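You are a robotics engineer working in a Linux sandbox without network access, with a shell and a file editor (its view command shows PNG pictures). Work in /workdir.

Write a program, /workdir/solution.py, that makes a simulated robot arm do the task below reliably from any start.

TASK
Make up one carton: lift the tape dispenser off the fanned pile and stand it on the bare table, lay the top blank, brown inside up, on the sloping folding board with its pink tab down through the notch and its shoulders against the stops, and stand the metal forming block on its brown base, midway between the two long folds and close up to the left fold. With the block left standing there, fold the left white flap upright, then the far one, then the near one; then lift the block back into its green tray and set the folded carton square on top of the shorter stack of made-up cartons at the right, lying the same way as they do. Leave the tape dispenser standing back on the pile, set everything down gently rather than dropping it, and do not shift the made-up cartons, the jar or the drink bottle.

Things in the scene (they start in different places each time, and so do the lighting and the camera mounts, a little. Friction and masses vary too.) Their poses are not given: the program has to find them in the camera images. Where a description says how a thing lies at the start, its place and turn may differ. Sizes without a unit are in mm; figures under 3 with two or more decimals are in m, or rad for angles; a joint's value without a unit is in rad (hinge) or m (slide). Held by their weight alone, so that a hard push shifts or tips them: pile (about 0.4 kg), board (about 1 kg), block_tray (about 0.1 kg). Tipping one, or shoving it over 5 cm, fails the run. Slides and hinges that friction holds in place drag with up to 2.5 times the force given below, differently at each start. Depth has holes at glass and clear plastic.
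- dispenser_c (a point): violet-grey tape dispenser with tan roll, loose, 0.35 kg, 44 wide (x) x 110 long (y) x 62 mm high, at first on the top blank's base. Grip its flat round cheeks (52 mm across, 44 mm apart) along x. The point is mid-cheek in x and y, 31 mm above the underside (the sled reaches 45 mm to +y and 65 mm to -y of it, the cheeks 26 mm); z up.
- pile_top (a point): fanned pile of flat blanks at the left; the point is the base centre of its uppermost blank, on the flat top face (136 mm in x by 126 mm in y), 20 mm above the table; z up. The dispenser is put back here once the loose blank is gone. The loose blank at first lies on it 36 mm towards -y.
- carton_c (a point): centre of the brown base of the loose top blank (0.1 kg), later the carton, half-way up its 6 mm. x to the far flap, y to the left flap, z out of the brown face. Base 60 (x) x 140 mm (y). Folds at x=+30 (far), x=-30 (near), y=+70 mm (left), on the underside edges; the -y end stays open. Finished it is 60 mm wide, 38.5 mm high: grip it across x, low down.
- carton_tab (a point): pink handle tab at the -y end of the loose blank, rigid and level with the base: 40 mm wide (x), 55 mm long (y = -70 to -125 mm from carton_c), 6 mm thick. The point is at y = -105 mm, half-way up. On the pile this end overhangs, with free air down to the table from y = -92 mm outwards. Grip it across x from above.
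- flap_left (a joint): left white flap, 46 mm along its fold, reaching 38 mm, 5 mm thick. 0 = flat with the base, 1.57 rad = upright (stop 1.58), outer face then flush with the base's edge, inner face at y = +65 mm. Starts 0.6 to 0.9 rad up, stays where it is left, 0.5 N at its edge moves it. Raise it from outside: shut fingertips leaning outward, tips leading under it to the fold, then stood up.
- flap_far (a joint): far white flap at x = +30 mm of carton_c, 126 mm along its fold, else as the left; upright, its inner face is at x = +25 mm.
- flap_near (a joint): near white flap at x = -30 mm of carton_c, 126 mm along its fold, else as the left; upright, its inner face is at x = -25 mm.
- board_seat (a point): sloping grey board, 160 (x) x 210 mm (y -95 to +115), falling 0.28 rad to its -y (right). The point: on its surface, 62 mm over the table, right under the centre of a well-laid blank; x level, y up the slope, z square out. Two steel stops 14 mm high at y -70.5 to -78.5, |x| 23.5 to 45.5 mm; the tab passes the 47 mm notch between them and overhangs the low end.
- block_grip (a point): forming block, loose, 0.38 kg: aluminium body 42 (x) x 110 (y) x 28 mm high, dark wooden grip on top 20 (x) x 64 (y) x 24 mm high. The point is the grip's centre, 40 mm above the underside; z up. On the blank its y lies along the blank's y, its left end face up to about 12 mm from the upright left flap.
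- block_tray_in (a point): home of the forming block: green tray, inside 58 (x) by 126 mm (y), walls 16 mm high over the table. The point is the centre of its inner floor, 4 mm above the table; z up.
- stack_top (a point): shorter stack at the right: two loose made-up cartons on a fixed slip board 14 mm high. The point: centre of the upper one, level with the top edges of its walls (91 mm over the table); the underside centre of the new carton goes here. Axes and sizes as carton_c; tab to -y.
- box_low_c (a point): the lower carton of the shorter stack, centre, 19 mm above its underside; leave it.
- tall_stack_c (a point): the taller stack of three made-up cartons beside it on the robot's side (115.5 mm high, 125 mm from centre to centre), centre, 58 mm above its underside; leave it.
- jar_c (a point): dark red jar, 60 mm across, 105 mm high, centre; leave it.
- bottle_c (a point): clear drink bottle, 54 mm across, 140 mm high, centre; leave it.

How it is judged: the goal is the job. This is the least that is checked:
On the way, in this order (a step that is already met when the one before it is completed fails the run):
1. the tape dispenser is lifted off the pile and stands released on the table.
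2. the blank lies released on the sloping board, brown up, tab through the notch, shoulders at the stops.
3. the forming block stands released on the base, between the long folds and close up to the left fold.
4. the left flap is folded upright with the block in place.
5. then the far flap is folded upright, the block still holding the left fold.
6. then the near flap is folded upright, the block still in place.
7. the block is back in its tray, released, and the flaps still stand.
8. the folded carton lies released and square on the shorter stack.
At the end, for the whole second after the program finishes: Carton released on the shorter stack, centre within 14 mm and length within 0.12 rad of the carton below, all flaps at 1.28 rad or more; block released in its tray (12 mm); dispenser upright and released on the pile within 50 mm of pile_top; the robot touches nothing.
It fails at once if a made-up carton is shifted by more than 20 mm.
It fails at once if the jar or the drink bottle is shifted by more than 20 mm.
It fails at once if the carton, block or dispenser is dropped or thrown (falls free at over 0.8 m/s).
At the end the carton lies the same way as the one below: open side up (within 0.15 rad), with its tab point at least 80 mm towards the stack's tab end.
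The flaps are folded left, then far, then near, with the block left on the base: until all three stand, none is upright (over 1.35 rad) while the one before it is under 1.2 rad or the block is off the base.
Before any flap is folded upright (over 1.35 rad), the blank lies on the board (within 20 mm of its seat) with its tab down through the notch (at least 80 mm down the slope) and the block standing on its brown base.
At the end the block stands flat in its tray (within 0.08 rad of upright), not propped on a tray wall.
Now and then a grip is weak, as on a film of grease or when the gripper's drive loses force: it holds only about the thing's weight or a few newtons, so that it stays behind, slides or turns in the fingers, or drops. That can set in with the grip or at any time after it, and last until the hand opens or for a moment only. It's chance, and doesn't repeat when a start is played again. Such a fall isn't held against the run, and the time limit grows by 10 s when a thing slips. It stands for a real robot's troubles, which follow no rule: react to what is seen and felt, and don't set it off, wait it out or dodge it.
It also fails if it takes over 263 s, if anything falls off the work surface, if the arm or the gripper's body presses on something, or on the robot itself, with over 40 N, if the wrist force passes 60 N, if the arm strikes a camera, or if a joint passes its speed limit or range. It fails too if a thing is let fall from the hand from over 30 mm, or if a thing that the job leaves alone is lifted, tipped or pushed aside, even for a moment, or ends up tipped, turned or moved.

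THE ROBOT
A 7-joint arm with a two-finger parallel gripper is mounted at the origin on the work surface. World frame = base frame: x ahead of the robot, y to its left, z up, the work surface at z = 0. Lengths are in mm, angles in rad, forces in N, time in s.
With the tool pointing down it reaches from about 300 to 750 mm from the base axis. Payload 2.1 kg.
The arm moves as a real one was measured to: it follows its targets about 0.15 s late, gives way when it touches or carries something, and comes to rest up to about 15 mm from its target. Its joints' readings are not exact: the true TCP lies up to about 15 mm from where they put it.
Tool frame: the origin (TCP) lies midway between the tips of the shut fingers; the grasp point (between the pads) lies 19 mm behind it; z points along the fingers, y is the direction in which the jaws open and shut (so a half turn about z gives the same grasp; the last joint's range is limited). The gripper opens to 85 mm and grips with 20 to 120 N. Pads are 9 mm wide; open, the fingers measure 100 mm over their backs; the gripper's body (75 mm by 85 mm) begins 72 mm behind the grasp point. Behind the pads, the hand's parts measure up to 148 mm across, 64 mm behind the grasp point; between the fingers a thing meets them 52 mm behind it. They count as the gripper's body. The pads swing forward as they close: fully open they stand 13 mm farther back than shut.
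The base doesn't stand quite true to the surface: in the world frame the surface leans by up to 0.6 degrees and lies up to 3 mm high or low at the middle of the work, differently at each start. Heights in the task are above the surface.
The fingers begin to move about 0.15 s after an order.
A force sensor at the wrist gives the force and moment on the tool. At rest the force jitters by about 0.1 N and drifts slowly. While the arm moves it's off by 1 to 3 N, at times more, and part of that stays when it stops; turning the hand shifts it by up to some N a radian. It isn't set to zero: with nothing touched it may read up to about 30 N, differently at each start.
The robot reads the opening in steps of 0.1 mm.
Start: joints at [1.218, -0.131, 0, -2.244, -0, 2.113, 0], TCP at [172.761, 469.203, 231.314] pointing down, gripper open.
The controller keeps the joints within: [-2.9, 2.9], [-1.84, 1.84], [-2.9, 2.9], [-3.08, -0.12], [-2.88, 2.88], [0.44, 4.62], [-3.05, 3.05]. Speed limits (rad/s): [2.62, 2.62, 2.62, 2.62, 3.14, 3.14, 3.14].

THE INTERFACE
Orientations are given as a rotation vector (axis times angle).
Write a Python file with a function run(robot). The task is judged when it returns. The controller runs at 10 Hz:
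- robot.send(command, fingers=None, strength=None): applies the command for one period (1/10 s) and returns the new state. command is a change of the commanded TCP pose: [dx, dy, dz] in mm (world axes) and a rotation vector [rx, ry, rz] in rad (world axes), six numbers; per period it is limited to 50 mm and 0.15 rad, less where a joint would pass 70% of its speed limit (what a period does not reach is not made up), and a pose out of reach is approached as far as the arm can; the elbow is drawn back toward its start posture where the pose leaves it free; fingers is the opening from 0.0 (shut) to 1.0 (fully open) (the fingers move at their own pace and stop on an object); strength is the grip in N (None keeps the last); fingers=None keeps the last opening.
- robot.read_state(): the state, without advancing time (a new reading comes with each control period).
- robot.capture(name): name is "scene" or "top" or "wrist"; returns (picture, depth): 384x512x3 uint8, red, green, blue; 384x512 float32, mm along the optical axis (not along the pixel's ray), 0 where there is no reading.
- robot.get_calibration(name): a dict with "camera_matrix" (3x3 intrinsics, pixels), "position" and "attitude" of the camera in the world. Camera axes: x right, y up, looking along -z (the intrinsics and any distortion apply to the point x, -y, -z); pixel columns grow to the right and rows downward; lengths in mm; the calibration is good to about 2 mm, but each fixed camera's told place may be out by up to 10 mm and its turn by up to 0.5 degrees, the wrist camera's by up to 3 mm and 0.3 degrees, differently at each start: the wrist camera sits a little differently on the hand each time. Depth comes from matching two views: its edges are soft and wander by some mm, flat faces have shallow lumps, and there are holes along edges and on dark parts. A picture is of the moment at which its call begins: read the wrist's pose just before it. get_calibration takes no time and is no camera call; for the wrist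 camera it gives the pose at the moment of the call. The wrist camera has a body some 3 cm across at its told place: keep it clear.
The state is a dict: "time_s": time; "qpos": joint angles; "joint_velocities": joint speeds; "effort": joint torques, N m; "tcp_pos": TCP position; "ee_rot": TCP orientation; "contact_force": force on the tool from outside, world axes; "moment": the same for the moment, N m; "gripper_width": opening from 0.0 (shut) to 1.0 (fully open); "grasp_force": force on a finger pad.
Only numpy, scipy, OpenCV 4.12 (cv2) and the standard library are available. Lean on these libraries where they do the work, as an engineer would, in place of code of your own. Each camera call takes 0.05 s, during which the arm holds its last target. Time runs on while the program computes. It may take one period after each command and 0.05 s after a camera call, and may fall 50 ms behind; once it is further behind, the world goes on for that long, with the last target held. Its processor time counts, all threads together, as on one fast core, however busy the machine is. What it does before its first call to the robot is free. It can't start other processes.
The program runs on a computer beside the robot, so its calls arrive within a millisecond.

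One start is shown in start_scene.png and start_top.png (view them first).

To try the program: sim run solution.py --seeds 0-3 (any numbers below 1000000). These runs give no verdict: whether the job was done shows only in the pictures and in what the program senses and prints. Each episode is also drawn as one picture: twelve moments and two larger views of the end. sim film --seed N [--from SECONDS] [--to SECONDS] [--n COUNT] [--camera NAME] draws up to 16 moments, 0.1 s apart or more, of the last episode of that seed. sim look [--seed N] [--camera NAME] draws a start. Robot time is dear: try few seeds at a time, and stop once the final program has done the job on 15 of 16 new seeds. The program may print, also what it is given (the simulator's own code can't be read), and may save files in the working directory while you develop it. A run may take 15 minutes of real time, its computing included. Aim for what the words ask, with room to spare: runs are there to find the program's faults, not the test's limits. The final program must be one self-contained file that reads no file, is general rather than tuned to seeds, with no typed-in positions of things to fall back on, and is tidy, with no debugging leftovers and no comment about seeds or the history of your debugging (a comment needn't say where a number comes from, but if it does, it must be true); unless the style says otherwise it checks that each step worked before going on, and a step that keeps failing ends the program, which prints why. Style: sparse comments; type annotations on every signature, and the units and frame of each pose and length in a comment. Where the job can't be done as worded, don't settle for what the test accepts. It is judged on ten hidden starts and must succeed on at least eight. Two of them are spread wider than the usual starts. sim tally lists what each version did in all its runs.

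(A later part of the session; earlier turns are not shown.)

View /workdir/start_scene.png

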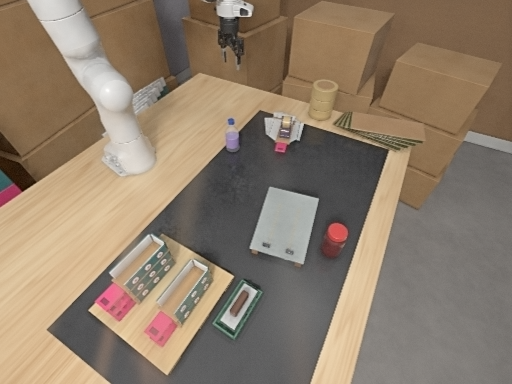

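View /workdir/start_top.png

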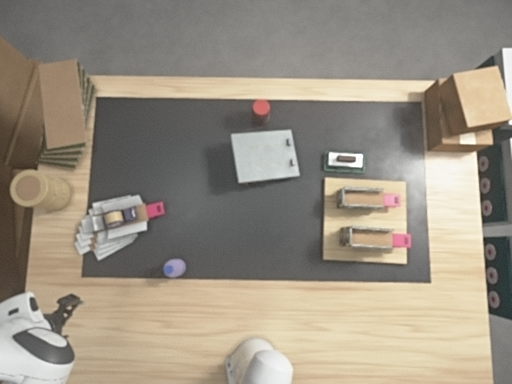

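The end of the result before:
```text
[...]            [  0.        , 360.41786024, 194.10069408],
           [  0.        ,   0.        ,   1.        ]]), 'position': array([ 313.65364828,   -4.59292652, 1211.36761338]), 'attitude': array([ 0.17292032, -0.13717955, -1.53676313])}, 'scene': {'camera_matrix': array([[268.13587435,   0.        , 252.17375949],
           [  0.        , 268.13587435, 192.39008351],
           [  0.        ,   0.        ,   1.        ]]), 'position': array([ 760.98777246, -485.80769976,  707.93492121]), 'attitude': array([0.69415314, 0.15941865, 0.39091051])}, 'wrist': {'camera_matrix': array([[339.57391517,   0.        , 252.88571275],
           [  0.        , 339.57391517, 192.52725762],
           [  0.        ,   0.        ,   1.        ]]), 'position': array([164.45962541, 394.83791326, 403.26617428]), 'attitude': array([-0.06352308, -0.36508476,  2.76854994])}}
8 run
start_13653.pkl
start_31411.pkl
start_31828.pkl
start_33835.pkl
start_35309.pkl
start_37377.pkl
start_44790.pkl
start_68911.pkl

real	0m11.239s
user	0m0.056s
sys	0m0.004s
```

```bash
cd /workdir/data; i=0; for k in 44790 31411 33835 37377 31828 35309 68911 13653; do mv start_$k.pkl s$i.pkl; i=$((i+1)); done; cd ..
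cat > util.py <<'E'
import numpy as np, cv2, pickle
from scipy.spatial.transform import Rotation as Rot
np.set_printoptions(precision=3,suppress=True,linewidth=150)
def cloud(c,d):
    K=c['camera_matrix'];v,u=np.mgrid[:384,:512]
    p=np.stack([(u-K[0,2])/K[0,0]*d,-(v-K[1,2])/K[1,1]*d,-d],-1)
    P=p@Rot.from_rotvec(c['attitude']).as_matrix().T+c['position'];P[d==0]=np.nan
    return P
def hm(z,lo=-10,hi=130):
    im=cv2.applyColorMap((np.clip((np.nan_to_num(z)-lo)/(hi-lo),0,1)*255).astype('u1'),cv2.COLORMAP_TURBO);im[np.isnan(z)]=0;return im
E
python3 -c "
from util import *
rows=[]
for s in (0,1):
  d=pickle.load(open(f'data/s{s}.pkl','rb'))
  rows.append(np.hstack([hm(cloud(d[n][0],d[n][2])[...,2]) for n in ('top','scene','wrist')]))
P=cloud(d['top'][0],d['top'][2])
rows.append(cv2.resize(hm(P[100:290,70:450,2]),(1536,768),interpolation=0))
cv2.imwrite('m.png',np.vstack(rows))
R=Rot.from_rotvec(d['state']['ee_rot']).as_matrix();c=d['wrist'][0]
print(R,R.T@(c['position']-d['state']['tcp_pos']),R.T@Rot.from_rotvec(c['attitude']).as_matrix())
print(d['wrist'][2][d['wrist'][2]>0].min())
"
```

View /workdir/m.png

```text
[[ 0.346  0.938 -0.   ]
 [ 0.938 -0.346 -0.001]
 [-0.001  0.    -1.   ]] [ -73.007   17.907 -172.578] [[-0.002 -0.966 -0.26 ]
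 [-1.     0.001  0.001]
 [-0.001  0.26  -0.966]]
66.99204
```

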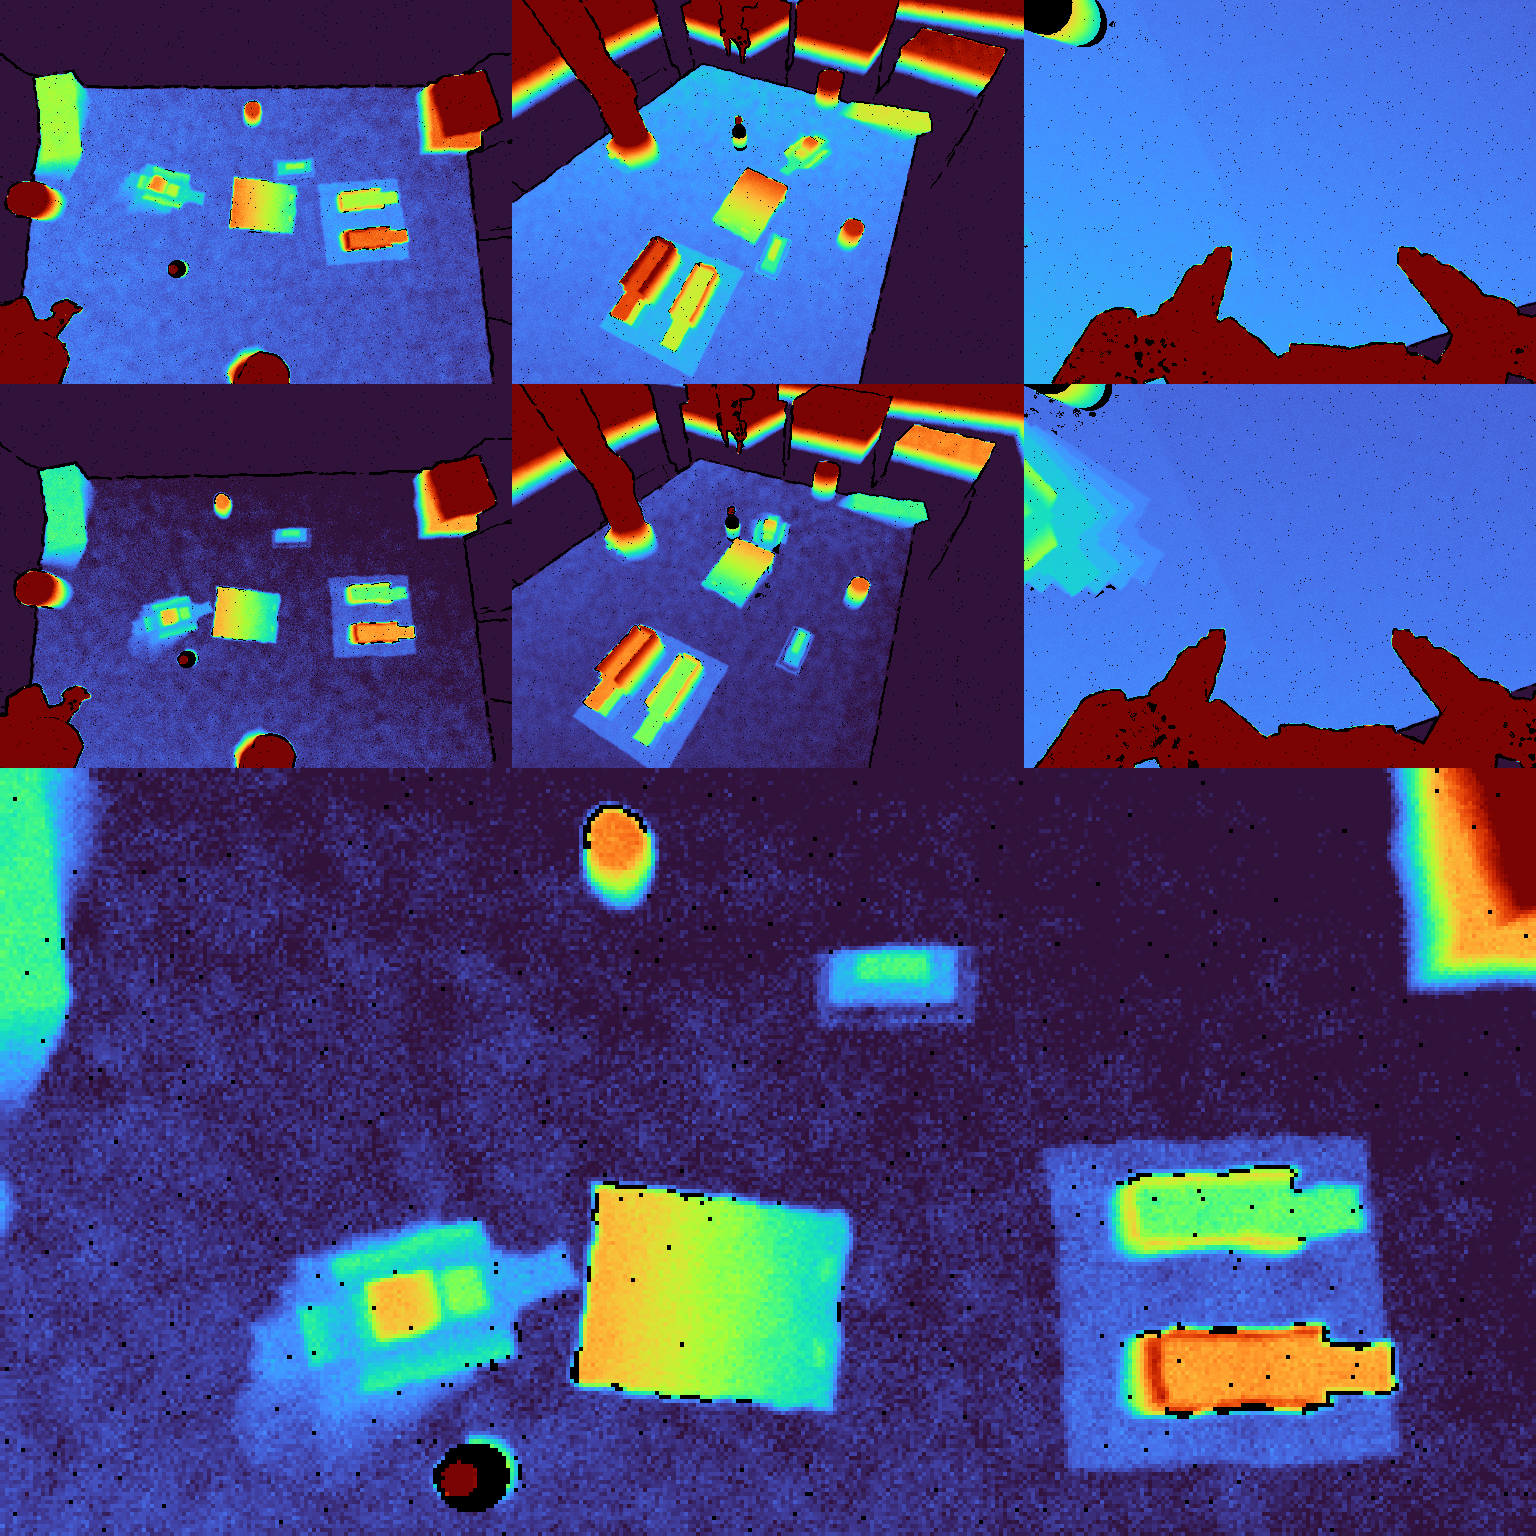

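```bash
cd /workdir; python3 -c "
from util import *
for s,pts in ((0,[(158,185),(197,197),(262,205),(293,166),(361,200),(252,108),(174,270)]),(1,[(170,233),(203,224),(246,230),(290,149),(372,210)]),(4,[(252,226)]),(5,[(110,223),(152,230),(220,177),(285,167),(206,106)])):
  d=pickle.load(open(f'data/s{s}.pkl','rb'));P=cloud(d['top'][0],d['top'][2])
  print(s,[P[v,u].round() for u,v in pts])
"
```

```text
0 [array([576., 297.,  95.]), array([547., 184.,  29.]), array([512., -31.,  68.]), array([ 642., -135.,   60.]), array([ 526., -351.,   60.]), array([826.,  -2., 104.]), array([313., 228., 149.])]
1 [array([415., 281.,  85.]), array([447., 185.,  23.]), array([421.,  41.,  60.]), array([ 695., -114.,   46.]), array([ 480., -377.,   44.])]
4 [array([441.,  24.,  66.])]
5 [array([447., 449.,  86.]), array([428., 335.,  22.]), array([594., 107.,  63.]), array([ 627., -108.,   52.]), array([822., 148., 106.])]
```

```bash
cd /workdir; cat > probe1.py <<'E'
import numpy as np, pickle
from scipy.spatial.transform import Rotation as Rot
def down(yaw,lean=0): return Rot.from_euler('z',yaw)*Rot.from_euler('y',lean)*Rot.from_euler('x',np.pi)
def run(robot):
    s=robot.read_state(); cp=s['tcp_pos'].copy(); cr=Rot.from_rotvec(s['ee_rot']); log=[]; caps=[]
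    def go(p,r,T,hold=10,f=None):
        nonlocal cp,cr
        p0,r0=cp.copy(),cr; dr=(r*r0.inv()).as_rotvec(); n=int(T*10)
        for i in range(1,n+hold+1):
            t=min(i/n,1); u=t*t*(3-2*t)
            q=p0+(np.array(p)-p0)*u; rr=Rot.from_rotvec(dr*u)*r0
            s=robot.send(np.r_[q-cp,(rr*cr.inv()).as_rotvec()],f); cp,cr=q,rr
            log.append((cp,cr.as_rotvec(),s))
    def cap():
        caps.append((robot.read_state(),robot.get_calibration('wrist'))+tuple(robot.capture('wrist')))
    cap()
    go([560,290,200],down(1.3),2.0);cap()
    go([560,290,110],down(1.3),1.0);cap()
    go([510,0,200],down(1.5),2.0);cap()
    go([510,-30,130],down(1.5),1.0);cap()
    go([640,-120,110],down(1.57),1.5,f=0.5);cap()
    go([526,-330,180],down(1.57),1.5,f=1);cap()
    go([526,-330,130],down(1.57),1);cap()
    go([510,-30,200],down(0),2,f=0);cap()
    go([510,-30,200],down(-1.57),2);cap()
    for d in ([2,0,0],[4,0,0],[0,0,0],[0,3,0],[0,0,0],[0,0,-3],[0,0,0]):
        go(np.array([510,-30,200])+d,down(-1.57),.1,8)
    go([510,-30,170],down(-1.57),3,5)
    go([560,240,150],down(-1.8),2.0,f=1);cap()
    pickle.dump((log,caps),open('data/p1.pkl','wb'))
E
sim run probe1.py --seeds 0; python3 -c "
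from util import *
log,caps=pickle.load(open('data/p1.pkl','rb'))
for i,(p,r,s) in enumerate(log):
  if i%3==0 or 215<i<300: print(i,p.round(1),(s['tcp_pos']-p).round(1),((Rot.from_rotvec(s['ee_rot'])*Rot.from_rotvec(r).inv()).as_rotvec()*1000).round(),s['contact_force'].round(1),round(s['gripper_width'],2))
im=[c[2][...,::-1] for c in caps[1:]];im=im[:7]+im[8:]
cv2.imwrite('m.png',np.vstack([np.hstack(im[i:i+3]) for i in (0,3,6)]))
im=[hm(cloud(c[1],c[3])[...,2]) for c in caps[1:]];im=im[:7]+im[8:]
cv2.imwrite('z.png',np.vstack([np.hstack(im[i:i+3]) for i in (0,3,6)]))
"
```

View /workdir/m.png

View /workdir/z.png

```text
seed 0: ran (37.65 s)
  peaks (forces smoothed over 0.04 s; joint_speed as a share of its limit): {'wrist_N': 1.34, 'joint_speed': 0.49}
seed 0 drawn, picture: /workdir/pics/film_9_0.png
1 run
0 [175.6 468.  230.4] [-2.8  1.3  0.2] [-0.  0. -1.] [ 2.7  5.2 -8.6] 1.0
3 [213.1 450.7 227.4] [-26.8  13.1   2.8] [ -0.   3. -19.] [ 1.7  5.8 -8.1] 1.0
6 [281.9 418.8 222. ] [-37.4  14.9   4.2] [ -5.  10. -32.] [ 1.   4.8 -8. ] 1.0
9 [366.4 379.7 215.3] [-46.6  12.6   3.9] [  0.  11. -36.] [ 2.3  5.4 -8.5] 1.0
12 [450.9 340.5 208.6] [-44.4   8.8   5.2] [ -4.  -4. -32.] [  2.   6. -10.] 1.0
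15 [519.7 308.6 203.2] [-34.    5.5   3.7] [ -5. -16. -26.] [ 2.8  5.8 -8. ] 1.0
18 [557.2 291.3 200.2] [-12.5   0.8   0.1] [ -0. -32. -20.] [ 3.7  5.1 -9. ] 1.0
21 [560. 290. 200.] [ 2.9 -2.7 -2.3] [ -4. -27. -14.] [ 2.5  5.3 -8.5] 1.0
24 [560. 290. 200.] [ 1.7  0.4 -2.2] [  2. -22. -10.] [ 2.2  5.2 -8.8] 1.0
27 [560. 290. 200.] [ 1.5  1.4 -2.6] [  7. -19. -10.] [ 2.2  5.  -8.6] 1.0
30 [560.  290.  197.5] [ 1.2  2.7 -0.3] [ 13. -16. -10.] [ 2.3  5.1 -8.6] 1.0
33 [560.  290.  168.3] [-1.3  2.1 19.5] [  9.  -1. -10.] [ 2.7  5.7 -8.1] 1.0
36 [560.  290.  129.4] [-5.1 -0.7 17.8] [ -7.  22. -10.] [ 2.5  5.  -8.4] 1.0
39 [560. 290. 110.] [-4.4 -0.6  3.9] [ -8.  21. -10.] [ 2.3  5.  -9.2] 1.0
42 [560. 290. 110.] [-3.4  0.5 -1.5] [ -4.  20. -10.] [ 2.   5.3 -8.6] 1.0
45 [560. 290. 110.] [-3.4  0.7 -1.7] [-2. 21. -8.] [ 2.1  5.3 -8.6] 1.0
48 [560. 290. 110.] [-3.4  0.7 -1.9] [-2. 21. -6.] [ 2.1  5.3 -8.7] 1.0
51 [558.6 281.9 112.5] [-1.6  8.1 -4.6] [-2. 21. -9.] [ 2.   5.8 -8.3] 1.0
54 [552.2 244.7 124.1] [  8.1  24.5 -12.5] [ -6.  21. -36.] [ 2.   5.9 -8.5] 1.0
57 [542.4 187.9 141.7] [ 11.6  31.9 -13.5] [ -3.  23. -48.] [ 3.1  5.8 -8. ] 1.0
60 [531.3 123.3 161.7] [ 13.   32.9 -13.5] [  2.  17. -52.] [ 1.1  5.2 -8.3] 1.0
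63 [520.8  62.6 180.6] [ 14.8  29.  -12.3] [  7.  -0. -50.] [ 0.5  4.5 -8.7] 1.0
66 [513.   17.6 194.5] [12.  19.9 -8.8] [  9.  -5. -43.] [ 2.   4.9 -7.6] 1.0
69 [510.   0. 200.] [ 8.1  6.3 -3.8] [ 10.  -7. -28.] [ 1.3  5.1 -7.7] 1.0
72 [510.   0. 200.] [ 6.4  2.7 -2.8] [ 11.  -7. -20.] [ 1.2  5.3 -8.6] 1.0
75 [510.   0. 200.] [ 6.4  2.9 -2.9] [ 10.  -7. -19.] [ 1.3  5.5 -8.6] 1.0
78 [510.   0. 200.] [ 6.4  2.7 -2.8] [ 10.  -7. -19.] [ 1.4  5.6 -8.5] 1.0
81 [510.   -3.1 192.7] [5.8 5.2 3.9] [  9.  -5. -19.] [ 1.3  5.5 -7.9] 1.0
84 [510. -15. 165.] [-5.1  8.  17.4] [  8.  20. -19.] [ 0.9  4.9 -7.7] 1.0
87 [510.  -26.9 137.3] [-6.1  5.3 12.7] [  1.  26. -17.] [ 0.9  4.7 -8.2] 1.0
90 [510. -30. 130.] [-4.8 -0.5  0.2] [ -3.  26. -15.] [ 1.1  5.  -9. ] 1.0
93 [510. -30. 130.] [-4.   0.2 -0.5] [ -3.  25. -13.] [ 1.1  5.3 -8.4] 1.0
96 [510. -30. 130.] [-4.   0.  -0.6] [ -2.  25. -13.] [ 1.   5.2 -8.5] 1.0
99 [510. -30. 130.] [-4.   0.2 -0.6] [ -2.  25. -13.] [ 1.1  5.1 -8.4] 1.0
102 [523.5 -39.4 127.9] [-16.2   7.3   1.8] [ -2.  20. -20.] [ 0.9  5.7 -8.4] 0.76
105 [555.8 -61.7 123. ] [-27.8  11.5   7. ] [ -7.   5. -25.] [ 0.2  4.9 -8.8] 0.5
108 [594.2 -88.3 117. ] [-25.9  10.8   5.4] [-16. -11. -25.] [ 0.3  5.4 -9.1] 0.5
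111 [ 626.5 -110.6  112.1] [-18.1   6.1   2.9] [-21. -23. -23.] [ 0.9  4.7 -9.5] 0.5
114 [ 640. -120.  110.] [-6.2 -1.3 -0.1] [-23. -18. -16.] [ 1.2  4.4 -8.5] 0.5
117 [ 640. -120.  110.] [-0.2 -2.8 -2. ] [-19. -13. -12.] [ 0.5  5.3 -8.7] 0.5
120 [ 640. -120.  110.] [-0.1 -2.1 -1.9] [-16. -13. -12.] [ 0.7  5.4 -8.6] 0.5
123 [ 640. -120.  110.] [ 0.  -1.6 -2. ] [-13. -14. -12.] [ 0.8  5.4 -8.4] 0.5
126 [ 634.5 -130.2  113.4] [ 5.4  7.8 -5.4] [-11. -14. -14.] [ 1.   5.6 -8.3] 0.57
129 [ 610.4 -174.4  128.1] [ 20.9  21.4 -15.3] [-11. -10. -17.] [ 1.7  5.9 -9.5] 1.0
132 [ 577.3 -235.5  148.5] [ 25.4  21.4 -14.5] [-14.  -4. -19.] [ 0.7  5.8 -9.4] 1.0
135 [ 546.  -293.2  167.7] [ 19.6  16.  -12. ] [-18.  -0. -18.] [-0.1  4.5 -8.3] 1.0
138 [ 527.5 -327.3  179.1] [ 9.1  3.6 -7.9] [-20.   0. -16.] [ 0.3  5.  -8.3] 1.0
141 [ 526. -330.  180.] [ 1.4 -6.5 -4.2] [-20.   0. -14.] [ 0.7  5.3 -8.4] 1.0
144 [ 526. -330.  180.] [ 2.5 -4.6 -4.3] [-18.  -0. -10.] [ 0.7  5.3 -8.6] 1.0
147 [ 526. -330.  180.] [ 2.6 -4.4 -4.5] [-16.  -1. -11.] [ 0.7  5.4 -8.4] 1.0
150 [ 526.  -330.   178.6] [ 2.9 -3.8 -3.3] [-13.  -3. -10.] [ 0.7  5.2 -8.4] 1.0
153 [ 526.  -330.   162.4] [ 1.1 -2.1 10. ] [ -8.   1. -10.] [ 1.2  5.1 -7.9] 1.0
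156 [ 526.  -330.   140.8] [-5.3  2.  10.7] [  8.  26. -10.] [ 0.7  4.9 -8.2] 1.0
159 [ 526. -330.  130.] [-4.8  1.7  2.3] [ 10.  27. -10.] [ 0.6  5.  -8.5] 1.0
162 [ 526. -330.  130.] [-4.   1.5 -0.6] [ 10.  25. -10.] [ 0.8  5.4 -8.2] 1.0
165 [ 526. -330.  130.] [-3.8  1.8 -0.6] [ 11.  24. -10.] [ 0.8  5.2 -8.3] 1.0
168 [ 526. -330.  130.] [-3.6  2.  -0.7] [ 13.  23. -10.] [ 0.5  5.3 -8.3] 1.0
171 [ 525.6 -321.6  132. ] [-2.7 -5.7 -2.7] [15. 22. 35.] [ 0.5  5.  -9. ] 0.93
174 [ 523.5 -283.1  140.9] [  3.1 -24.7 -11. ] [ 23.  22. 152.] [ 1.3  5.2 -8.9] 0.4
177 [ 520.4 -224.4  154.6] [  7.  -29.4 -11.1] [ 26.  23. 218.] [ 2.1  3.7 -9.2] 0.0
180 [ 516.8 -157.6  170.2] [  7.2 -29.3 -10.7] [ 28.  20. 242.] [ 3.7  4.1 -8.9] 0.0
183 [513.5 -94.8 184.9] [  8.2 -24.5  -9.4] [ 23.   9. 225.] [ 5.8  4.7 -7.7] 0.0
186 [511.  -48.2 195.7] [  8.9 -15.8  -7. ] [ 15.  -4. 169.] [ 6.5  2.1 -8.2] 0.0
189 [510. -30. 200.] [ 8.7 -2.4 -3.6] [ 10. -13.  72.] [ 7.1  1.1 -9.1] 0.0
192 [510. -30. 200.] [ 7.8  1.3 -2.6] [ 10. -13.  23.] [ 7.4  0.6 -8.5] 0.0
195 [510. -30. 200.] [ 7.7  0.8 -2.7] [ 10. -13.  19.] [ 7.4  0.7 -8.4] 0.0
198 [510. -30. 200.] [ 7.7  0.9 -2.7] [ 11. -13.  19.] [ 7.3  0.7 -8.3] 0.0
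201 [510. -30. 200.] [ 7.7  1.  -2.6] [ 11. -13.  57.] [ 7.6  0.6 -8.6] 0.0
204 [510. -30. 200.] [ 7.7  1.2 -2.6] [ 11. -14. 151.] [ 7.2 -0.2 -8.3] 0.0
207 [510. -30. 200.] [ 7.7  1.5 -2.6] [ 10. -14. 214.] [ 8.1 -1.5 -8.3] 0.0
210 [510. -30. 200.] [ 7.7  1.4 -2.6] [  9. -14. 237.] [ 6.  -2.7 -8.4] 0.0
213 [510. -30. 200.] [ 7.6  1.1 -2.6] [  8. -14. 221.] [ 6.4 -4.9 -7.8] 0.0
216 [510. -30. 200.] [ 7.3  1.  -2.7] [  8. -12. 165.] [ 4.1 -5.6 -9. ] 0.0
217 [510. -30. 200.] [ 7.2  1.  -2.8] [  8. -12. 137.] [ 3.1 -6.  -8.4] 0.0
218 [510. -30. 200.] [ 7.1  1.  -2.8] [  9. -11. 105.] [ 3.1 -5.5 -8.7] 0.0
219 [510. -30. 200.] [ 7.   1.  -2.8] [  9. -11.  69.] [ 3.  -5.8 -8.5] 0.0
220 [510. -30. 200.] [ 7.   1.  -2.8] [  9. -11.  40.] [ 2.7 -6.2 -8.9] 0.0
221 [510. -30. 200.] [ 7.   1.  -2.9] [  9. -11.  27.] [ 2.6 -6.2 -8.6] 0.0
222 [510. -30. 200.] [ 6.9  1.  -2.9] [  9. -10.  22.] [ 2.8 -6.1 -8.7] 0.0
223 [510. -30. 200.] [ 6.9  0.9 -2.9] [  9. -10.  20.] [ 2.9 -6.  -8.7] 0.0
224 [510. -30. 200.] [ 6.9  0.9 -2.9] [  9. -10.  19.] [ 2.7 -6.  -8.6] 0.0
225 [510. -30. 200.] [ 6.9  0.9 -2.8] [ 10. -10.  19.] [ 2.7 -6.1 -8.4] 0.0
226 [510. -30. 200.] [ 6.9  1.  -2.8] [ 10. -10.  19.] [ 2.8 -6.1 -8.6] 0.0
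227 [510. -30. 200.] [ 6.9  1.  -2.8] [ 10. -10.  19.] [ 2.7 -6.1 -8.6] 0.0
228 [510. -30. 200.] [ 6.9  1.  -2.8] [ 10. -10.  19.] [ 2.8 -6.1 -8.6] 0.0
229 [510. -30. 200.] [ 6.9  1.  -2.8] [ 10. -10.  19.] [ 2.7 -6.1 -8.6] 0.0
230 [512. -30. 200.] [ 4.9  1.1 -2.8] [ 10. -10.  19.] [ 2.8 -6.  -8.5] 0.0
231 [512. -30. 200.] [ 4.9  1.1 -2.8] [ 10. -11.  19.] [ 2.7 -6.2 -8.4] 0.0
232 [512. -30. 200.] [ 4.9  1.2 -2.8] [ 10. -11.  18.] [ 2.7 -6.1 -8.6] 0.0
233 [512. -30. 200.] [ 4.9  1.3 -2.8] [ 10. -11.  18.] [ 2.7 -6.1 -8.6] 0.0
234 [512. -30. 200.] [ 4.9  1.2 -2.8] [ 10. -11.  18.] [ 2.6 -6.2 -8.6] 0.0
235 [512. -30. 200.] [ 4.9  1.2 -2.8] [ 10. -11.  18.] [ 2.7 -6.2 -8.7] 0.0
236 [512. -30. 200.] [ 4.9  1.2 -2.8] [ 10. -11.  18.] [ 2.8 -6.2 -8.6] 0.0
237 [512. -30. 200.] [ 4.9  1.2 -2.8] [ 10. -11.  18.] [ 2.8 -6.2 -8.7] 0.0
238 [512. -30. 200.] [ 4.9  1.2 -2.8] [ 10. -11.  18.] [ 2.7 -6.2 -8.7] 0.0
239 [514. -30. 200.] [ 2.9  1.2 -2.8] [ 10. -11.  18.] [ 2.7 -6.3 -8.7] 0.0
240 [514. -30. 200.] [ 2.9  1.3 -2.8] [ 10. -11.  18.] [ 2.8 -6.1 -8.6] 0.0
241 [514. -30. 200.] [ 2.9  1.3 -2.8] [ 10. -11.  18.] [ 2.6 -6.1 -8.7] 0.0
242 [514. -30. 200.] [ 2.9  1.3 -2.8] [ 10. -11.  18.] [ 2.7 -5.9 -8.6] 0.0
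243 [514. -30. 200.] [ 2.9  1.3 -2.8] [ 10. -11.  18.] [ 2.6 -6.2 -8.6] 0.0
244 [514. -30. 200.] [ 2.9  1.3 -2.8] [ 10. -11.  18.] [ 2.5 -6.1 -8.6] 0.0
245 [514. -30. 200.] [ 2.9  1.3 -2.8] [ 10. -11.  18.] [ 2.5 -6.3 -8.6] 0.0
246 [514. -30. 200.] [ 2.9  1.3 -2.8] [ 10. -11.  18.] [ 2.6 -6.1 -8.6] 0.0
247 [514. -30. 200.] [ 2.9  1.3 -2.8] [ 10. -11.  18.] [ 2.7 -6.2 -8.6] 0.0
248 [510. -30. 200.] [ 6.9  1.3 -2.8] [ 10. -11.  18.] [ 2.6 -6.2 -8.6] 0.0
249 [510. -30. 200.] [ 6.9  1.2 -2.8] [ 10. -11.  18.] [ 2.6 -6.1 -8.7] 0.0
250 [510. -30. 200.] [ 6.9  1.1 -2.8] [ 10. -10.  18.] [ 2.6 -6.3 -8.6] 0.0
251 [510. -30. 200.] [ 6.9  1.  -2.8] [ 10. -10.  18.] [ 2.6 -6.2 -8.5] 0.0
252 [510. -30. 200.] [ 6.9  1.1 -2.8] [ 10. -10.  18.] [ 2.5 -6.2 -8.6] 0.0
253 [510. -30. 200.] [ 6.9  1.1 -2.8] [ 10. -10.  18.] [ 2.6 -6.1 -8.5] 0.0
254 [510. -30. 200.] [ 6.9  1.1 -2.8] [ 10. -10.  18.] [ 2.7 -6.1 -8.5] 0.0
255 [510. -30. 200.] [ 6.9  1.1 -2.8] [ 10. -10.  18.] [ 2.6 -6.2 -8.4] 0.0
256 [510. -30. 200.] [ 6.9  1.1 -2.8] [ 10. -10.  18.] [ 2.5 -6.2 -8.5] 0.0
257 [510. -27. 200.] [ 6.9 -1.9 -2.8] [ 10. -10.  18.] [ 2.7 -6.3 -8.6] 0.0
258 [510. -27. 200.] [ 6.9 -0.8 -2.8] [ 10. -10.  18.] [ 2.7 -6.7 -8.5] 0.0
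259 [510. -27. 200.] [ 7.   1.1 -2.8] [ 10. -10.  19.] [ 2.5 -5.9 -8.4] 0.0
260 [510. -27. 200.] [ 7.   1.7 -2.8] [ 10. -10.  19.] [ 2.5 -6.1 -8.6] 0.0
261 [510. -27. 200.] [ 7.   1.4 -2.8] [ 10. -10.  18.] [ 2.5 -6.  -8.7] 0.0
262 [510. -27. 200.] [ 7.   1.1 -2.8] [ 10. -10.  18.] [ 2.6 -6.4 -8.6] 0.0
263 [510. -27. 200.] [ 7.   1.  -2.8] [ 10. -10.  18.] [ 2.6 -6.5 -8.6] 0.0
264 [510. -27. 200.] [ 7.   1.1 -2.8] [ 10. -10.  18.] [ 2.5 -6.2 -8.6] 0.0
265 [510. -27. 200.] [ 7.   1.1 -2.8] [ 10. -10.  18.] [ 2.7 -6.2 -8.7] 0.0
266 [510. -30. 200.] [ 7.   4.1 -2.8] [ 10. -10.  18.] [ 2.5 -6.2 -8.6] 0.0
267 [510. -30. 200.] [ 6.9  2.9 -2.8] [  9. -10.  16.] [ 2.9 -6.1 -9.1] 0.0
268 [510. -30. 200.] [ 6.8  1.  -2.8] [  9. -10.  13.] [ 2.8 -6.3 -8.5] 0.0
269 [510. -30. 200.] [ 6.8  0.6 -2.8] [  9. -10.  12.] [ 2.7 -6.  -8.4] 0.0
270 [510. -30. 200.] [ 6.8  0.8 -2.8] [  9. -10.  13.] [ 2.6 -6.  -8.4] 0.0
271 [510. -30. 200.] [ 6.8  1.  -2.8] [  9. -10.  13.] [ 2.6 -6.1 -8.6] 0.0
272 [510. -30. 200.] [ 6.8  1.1 -2.8] [  9. -10.  13.] [ 2.6 -6.  -8.5] 0.0
273 [510. -30. 200.] [ 6.8  1.1 -2.8] [  9. -10.  13.] [ 2.5 -6.1 -8.5] 0.0
274 [510. -30. 200.] [ 6.8  1.1 -2.8] [  9. -10.  13.] [ 2.6 -6.  -8.6] 0.0
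275 [510. -30. 197.] [6.8 1.  0.2] [  9. -10.  13.] [ 2.7 -6.1 -8.4] 0.0
276 [510. -30. 197.] [ 6.1  1.1 -0.5] [ 9. -9. 13.] [ 2.5 -6.1 -8.8] 0.0
277 [510. -30. 197.] [ 4.9  1.1 -1.7] [ 9. -6. 13.] [ 2.5 -5.9 -8.6] 0.0
278 [510. -30. 197.] [ 4.6  1.2 -2. ] [ 9. -5. 13.] [ 2.8 -6.1 -8.4] 0.0
279 [510. -30. 197.] [ 4.6  1.2 -2. ] [ 9. -5. 13.] [ 2.8 -6.2 -8.5] 0.0
280 [510. -30. 197.] [ 4.6  1.2 -2. ] [ 9. -5. 13.] [ 2.9 -6.1 -8.6] 0.0
281 [510. -30. 197.] [ 4.6  1.2 -2. ] [ 9. -5. 13.] [ 2.9 -6.2 -8.5] 0.0
282 [510. -30. 197.] [ 4.6  1.2 -2. ] [ 9. -5. 13.] [ 2.9 -6.1 -8.5] 0.0
283 [510. -30. 197.] [ 4.6  1.2 -2. ] [ 9. -5. 13.] [ 2.8 -6.2 -8.5] 0.0
284 [510. -30. 200.] [ 4.6  1.2 -5. ] [ 9. -5. 13.] [ 2.9 -6.1 -8.5] 0.0
285 [510. -30. 200.] [ 4.7  1.2 -4.9] [ 9. -6. 13.] [ 2.9 -6.1 -8.5] 0.0
286 [510. -30. 200.] [ 4.8  1.2 -4.4] [ 9. -6. 13.] [ 2.7 -6.4 -8.5] 0.0
287 [510. -30. 200.] [ 4.9  1.2 -4. ] [ 9. -7. 13.] [ 2.7 -6.2 -8.6] 0.0
288 [510. -30. 200.] [ 4.9  1.2 -3.9] [ 9. -8. 13.] [ 2.7 -6.2 -8.6] 0.0
289 [510. -30. 200.] [ 4.9  1.2 -3.9] [ 9. -8. 13.] [ 2.7 -6.  -8.5] 0.0
290 [510. -30. 200.] [ 4.9  1.2 -3.9] [ 9. -8. 13.] [ 2.7 -6.2 -8.6] 0.0
291 [510. -30. 200.] [ 4.9  1.2 -3.9] [ 9. -8. 13.] [ 2.8 -6.2 -8.7] 0.0
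292 [510. -30. 200.] [ 4.9  1.2 -3.9] [ 9. -8. 13.] [ 2.6 -6.2 -8.5] 0.0
293 [510.  -30.  199.9] [ 4.9  1.2 -3.8] [ 9. -8. 13.] [ 2.7 -6.1 -8.7] 0.0
294 [510.  -30.  199.6] [ 4.9  1.2 -3.5] [ 9. -8. 13.] [ 2.7 -6.1 -8.7] 0.0
295 [510.  -30.  199.2] [ 4.9  1.2 -3. ] [ 9. -8. 13.] [ 2.7 -6.2 -8.6] 0.0
296 [510.  -30.  198.5] [ 4.9  1.2 -2.4] [ 9. -8. 13.] [ 2.7 -6.1 -8.7] 0.0
297 [510.  -30.  197.8] [ 4.9  1.2 -1.6] [ 9. -8. 13.] [ 2.7 -6.2 -8.6] 0.0
298 [510.  -30.  196.9] [ 4.9  1.1 -0.7] [ 9. -8. 13.] [ 2.8 -6.1 -8.6] 0.0
299 [510.  -30.  195.9] [4.8 1.2 0.1] [ 9. -7. 13.] [ 2.9 -6.1 -8.6] 0.0
300 [510.  -30.  194.7] [4.1 1.2 0.6] [ 9. -6. 13.] [ 2.8 -6.3 -8.5] 0.0
303 [510.  -30.  190.9] [1.6 1.3 2. ] [10. -0. 13.] [ 2.6 -6.3 -8.4] 0.0
306 [510.  -30.  186.5] [-1.1  1.4  3.3] [10.  7. 13.] [ 2.7 -6.  -8.5] 0.0
309 [510. -30. 182.] [-3.   1.5  3.4] [11. 15. 13.] [ 2.4 -6.  -8.4] 0.0
312 [510.  -30.  177.8] [-4.2  1.5  3.6] [11. 21. 13.] [ 2.8 -6.2 -8.4] 0.0
315 [510.  -30.  174.1] [-4.2  1.6  3.1] [11. 22. 13.] [ 2.6 -6.1 -8.6] 0.0
318 [510.  -30.  171.5] [-4.2  1.6  2.6] [11. 22. 13.] [ 2.6 -5.8 -8.5] 0.0
321 [510.  -30.  170.1] [-4.1  1.6  2. ] [11. 22. 13.] [ 2.8 -6.2 -8.4] 0.0
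324 [510. -30. 170.] [-4.1  1.6  1.5] [11. 21. 13.] [ 2.4 -6.2 -8.2] 0.0
327 [510. -30. 170.] [-4.1  1.6  1.5] [11. 21. 13.] [ 2.5 -6.2 -8.4] 0.0
330 [513.  -13.6 168.8] [ -6.6 -11.1   2.5] [11. 21. 27.] [ 3.  -7.  -8.6] 0.24
333 [520.8  28.3 165.7] [-11.4 -21.4   2.3] [10. 17. 43.] [ 3.1 -7.  -8. ] 0.77
336 [531.3  84.8 161.5] [-14.7 -26.2   3.6] [10. 13. 52.] [ 2.4 -6.9 -9.1] 1.0
339 [542.4 145.  157. ] [-15.1 -27.1   3.6] [ 9. 10. 54.] [ 2.4 -6.1 -8.2] 1.0
342 [552.2 197.8 153.1] [-12.6 -22.6   2.8] [11.  2. 49.] [ 1.7 -5.4 -8.7] 1.0
345 [558.6 232.4 150.6] [ -7.5 -12.1   0.8] [15. -8. 38.] [ 2.3 -6.3 -8.3] 1.0
348 [560. 240. 150.] [-2.2  2.6 -1.7] [ 20. -11.  23.] [ 1.4 -5.8 -8.8] 1.0
351 [560. 240. 150.] [-0.4  1.2 -1.8] [ 16. -10.  18.] [ 1.3 -6.4 -8.5] 1.0
354 [560. 240. 150.] [-0.4  1.1 -1.9] [ 13. -11.  19.] [ 1.2 -6.3 -8.2] 1.0
357 [560. 240. 150.] [ 0.   0.4 -2. ] [ 10. -13.  19.] [ 1.4 -6.1 -8.5] 1.0
```

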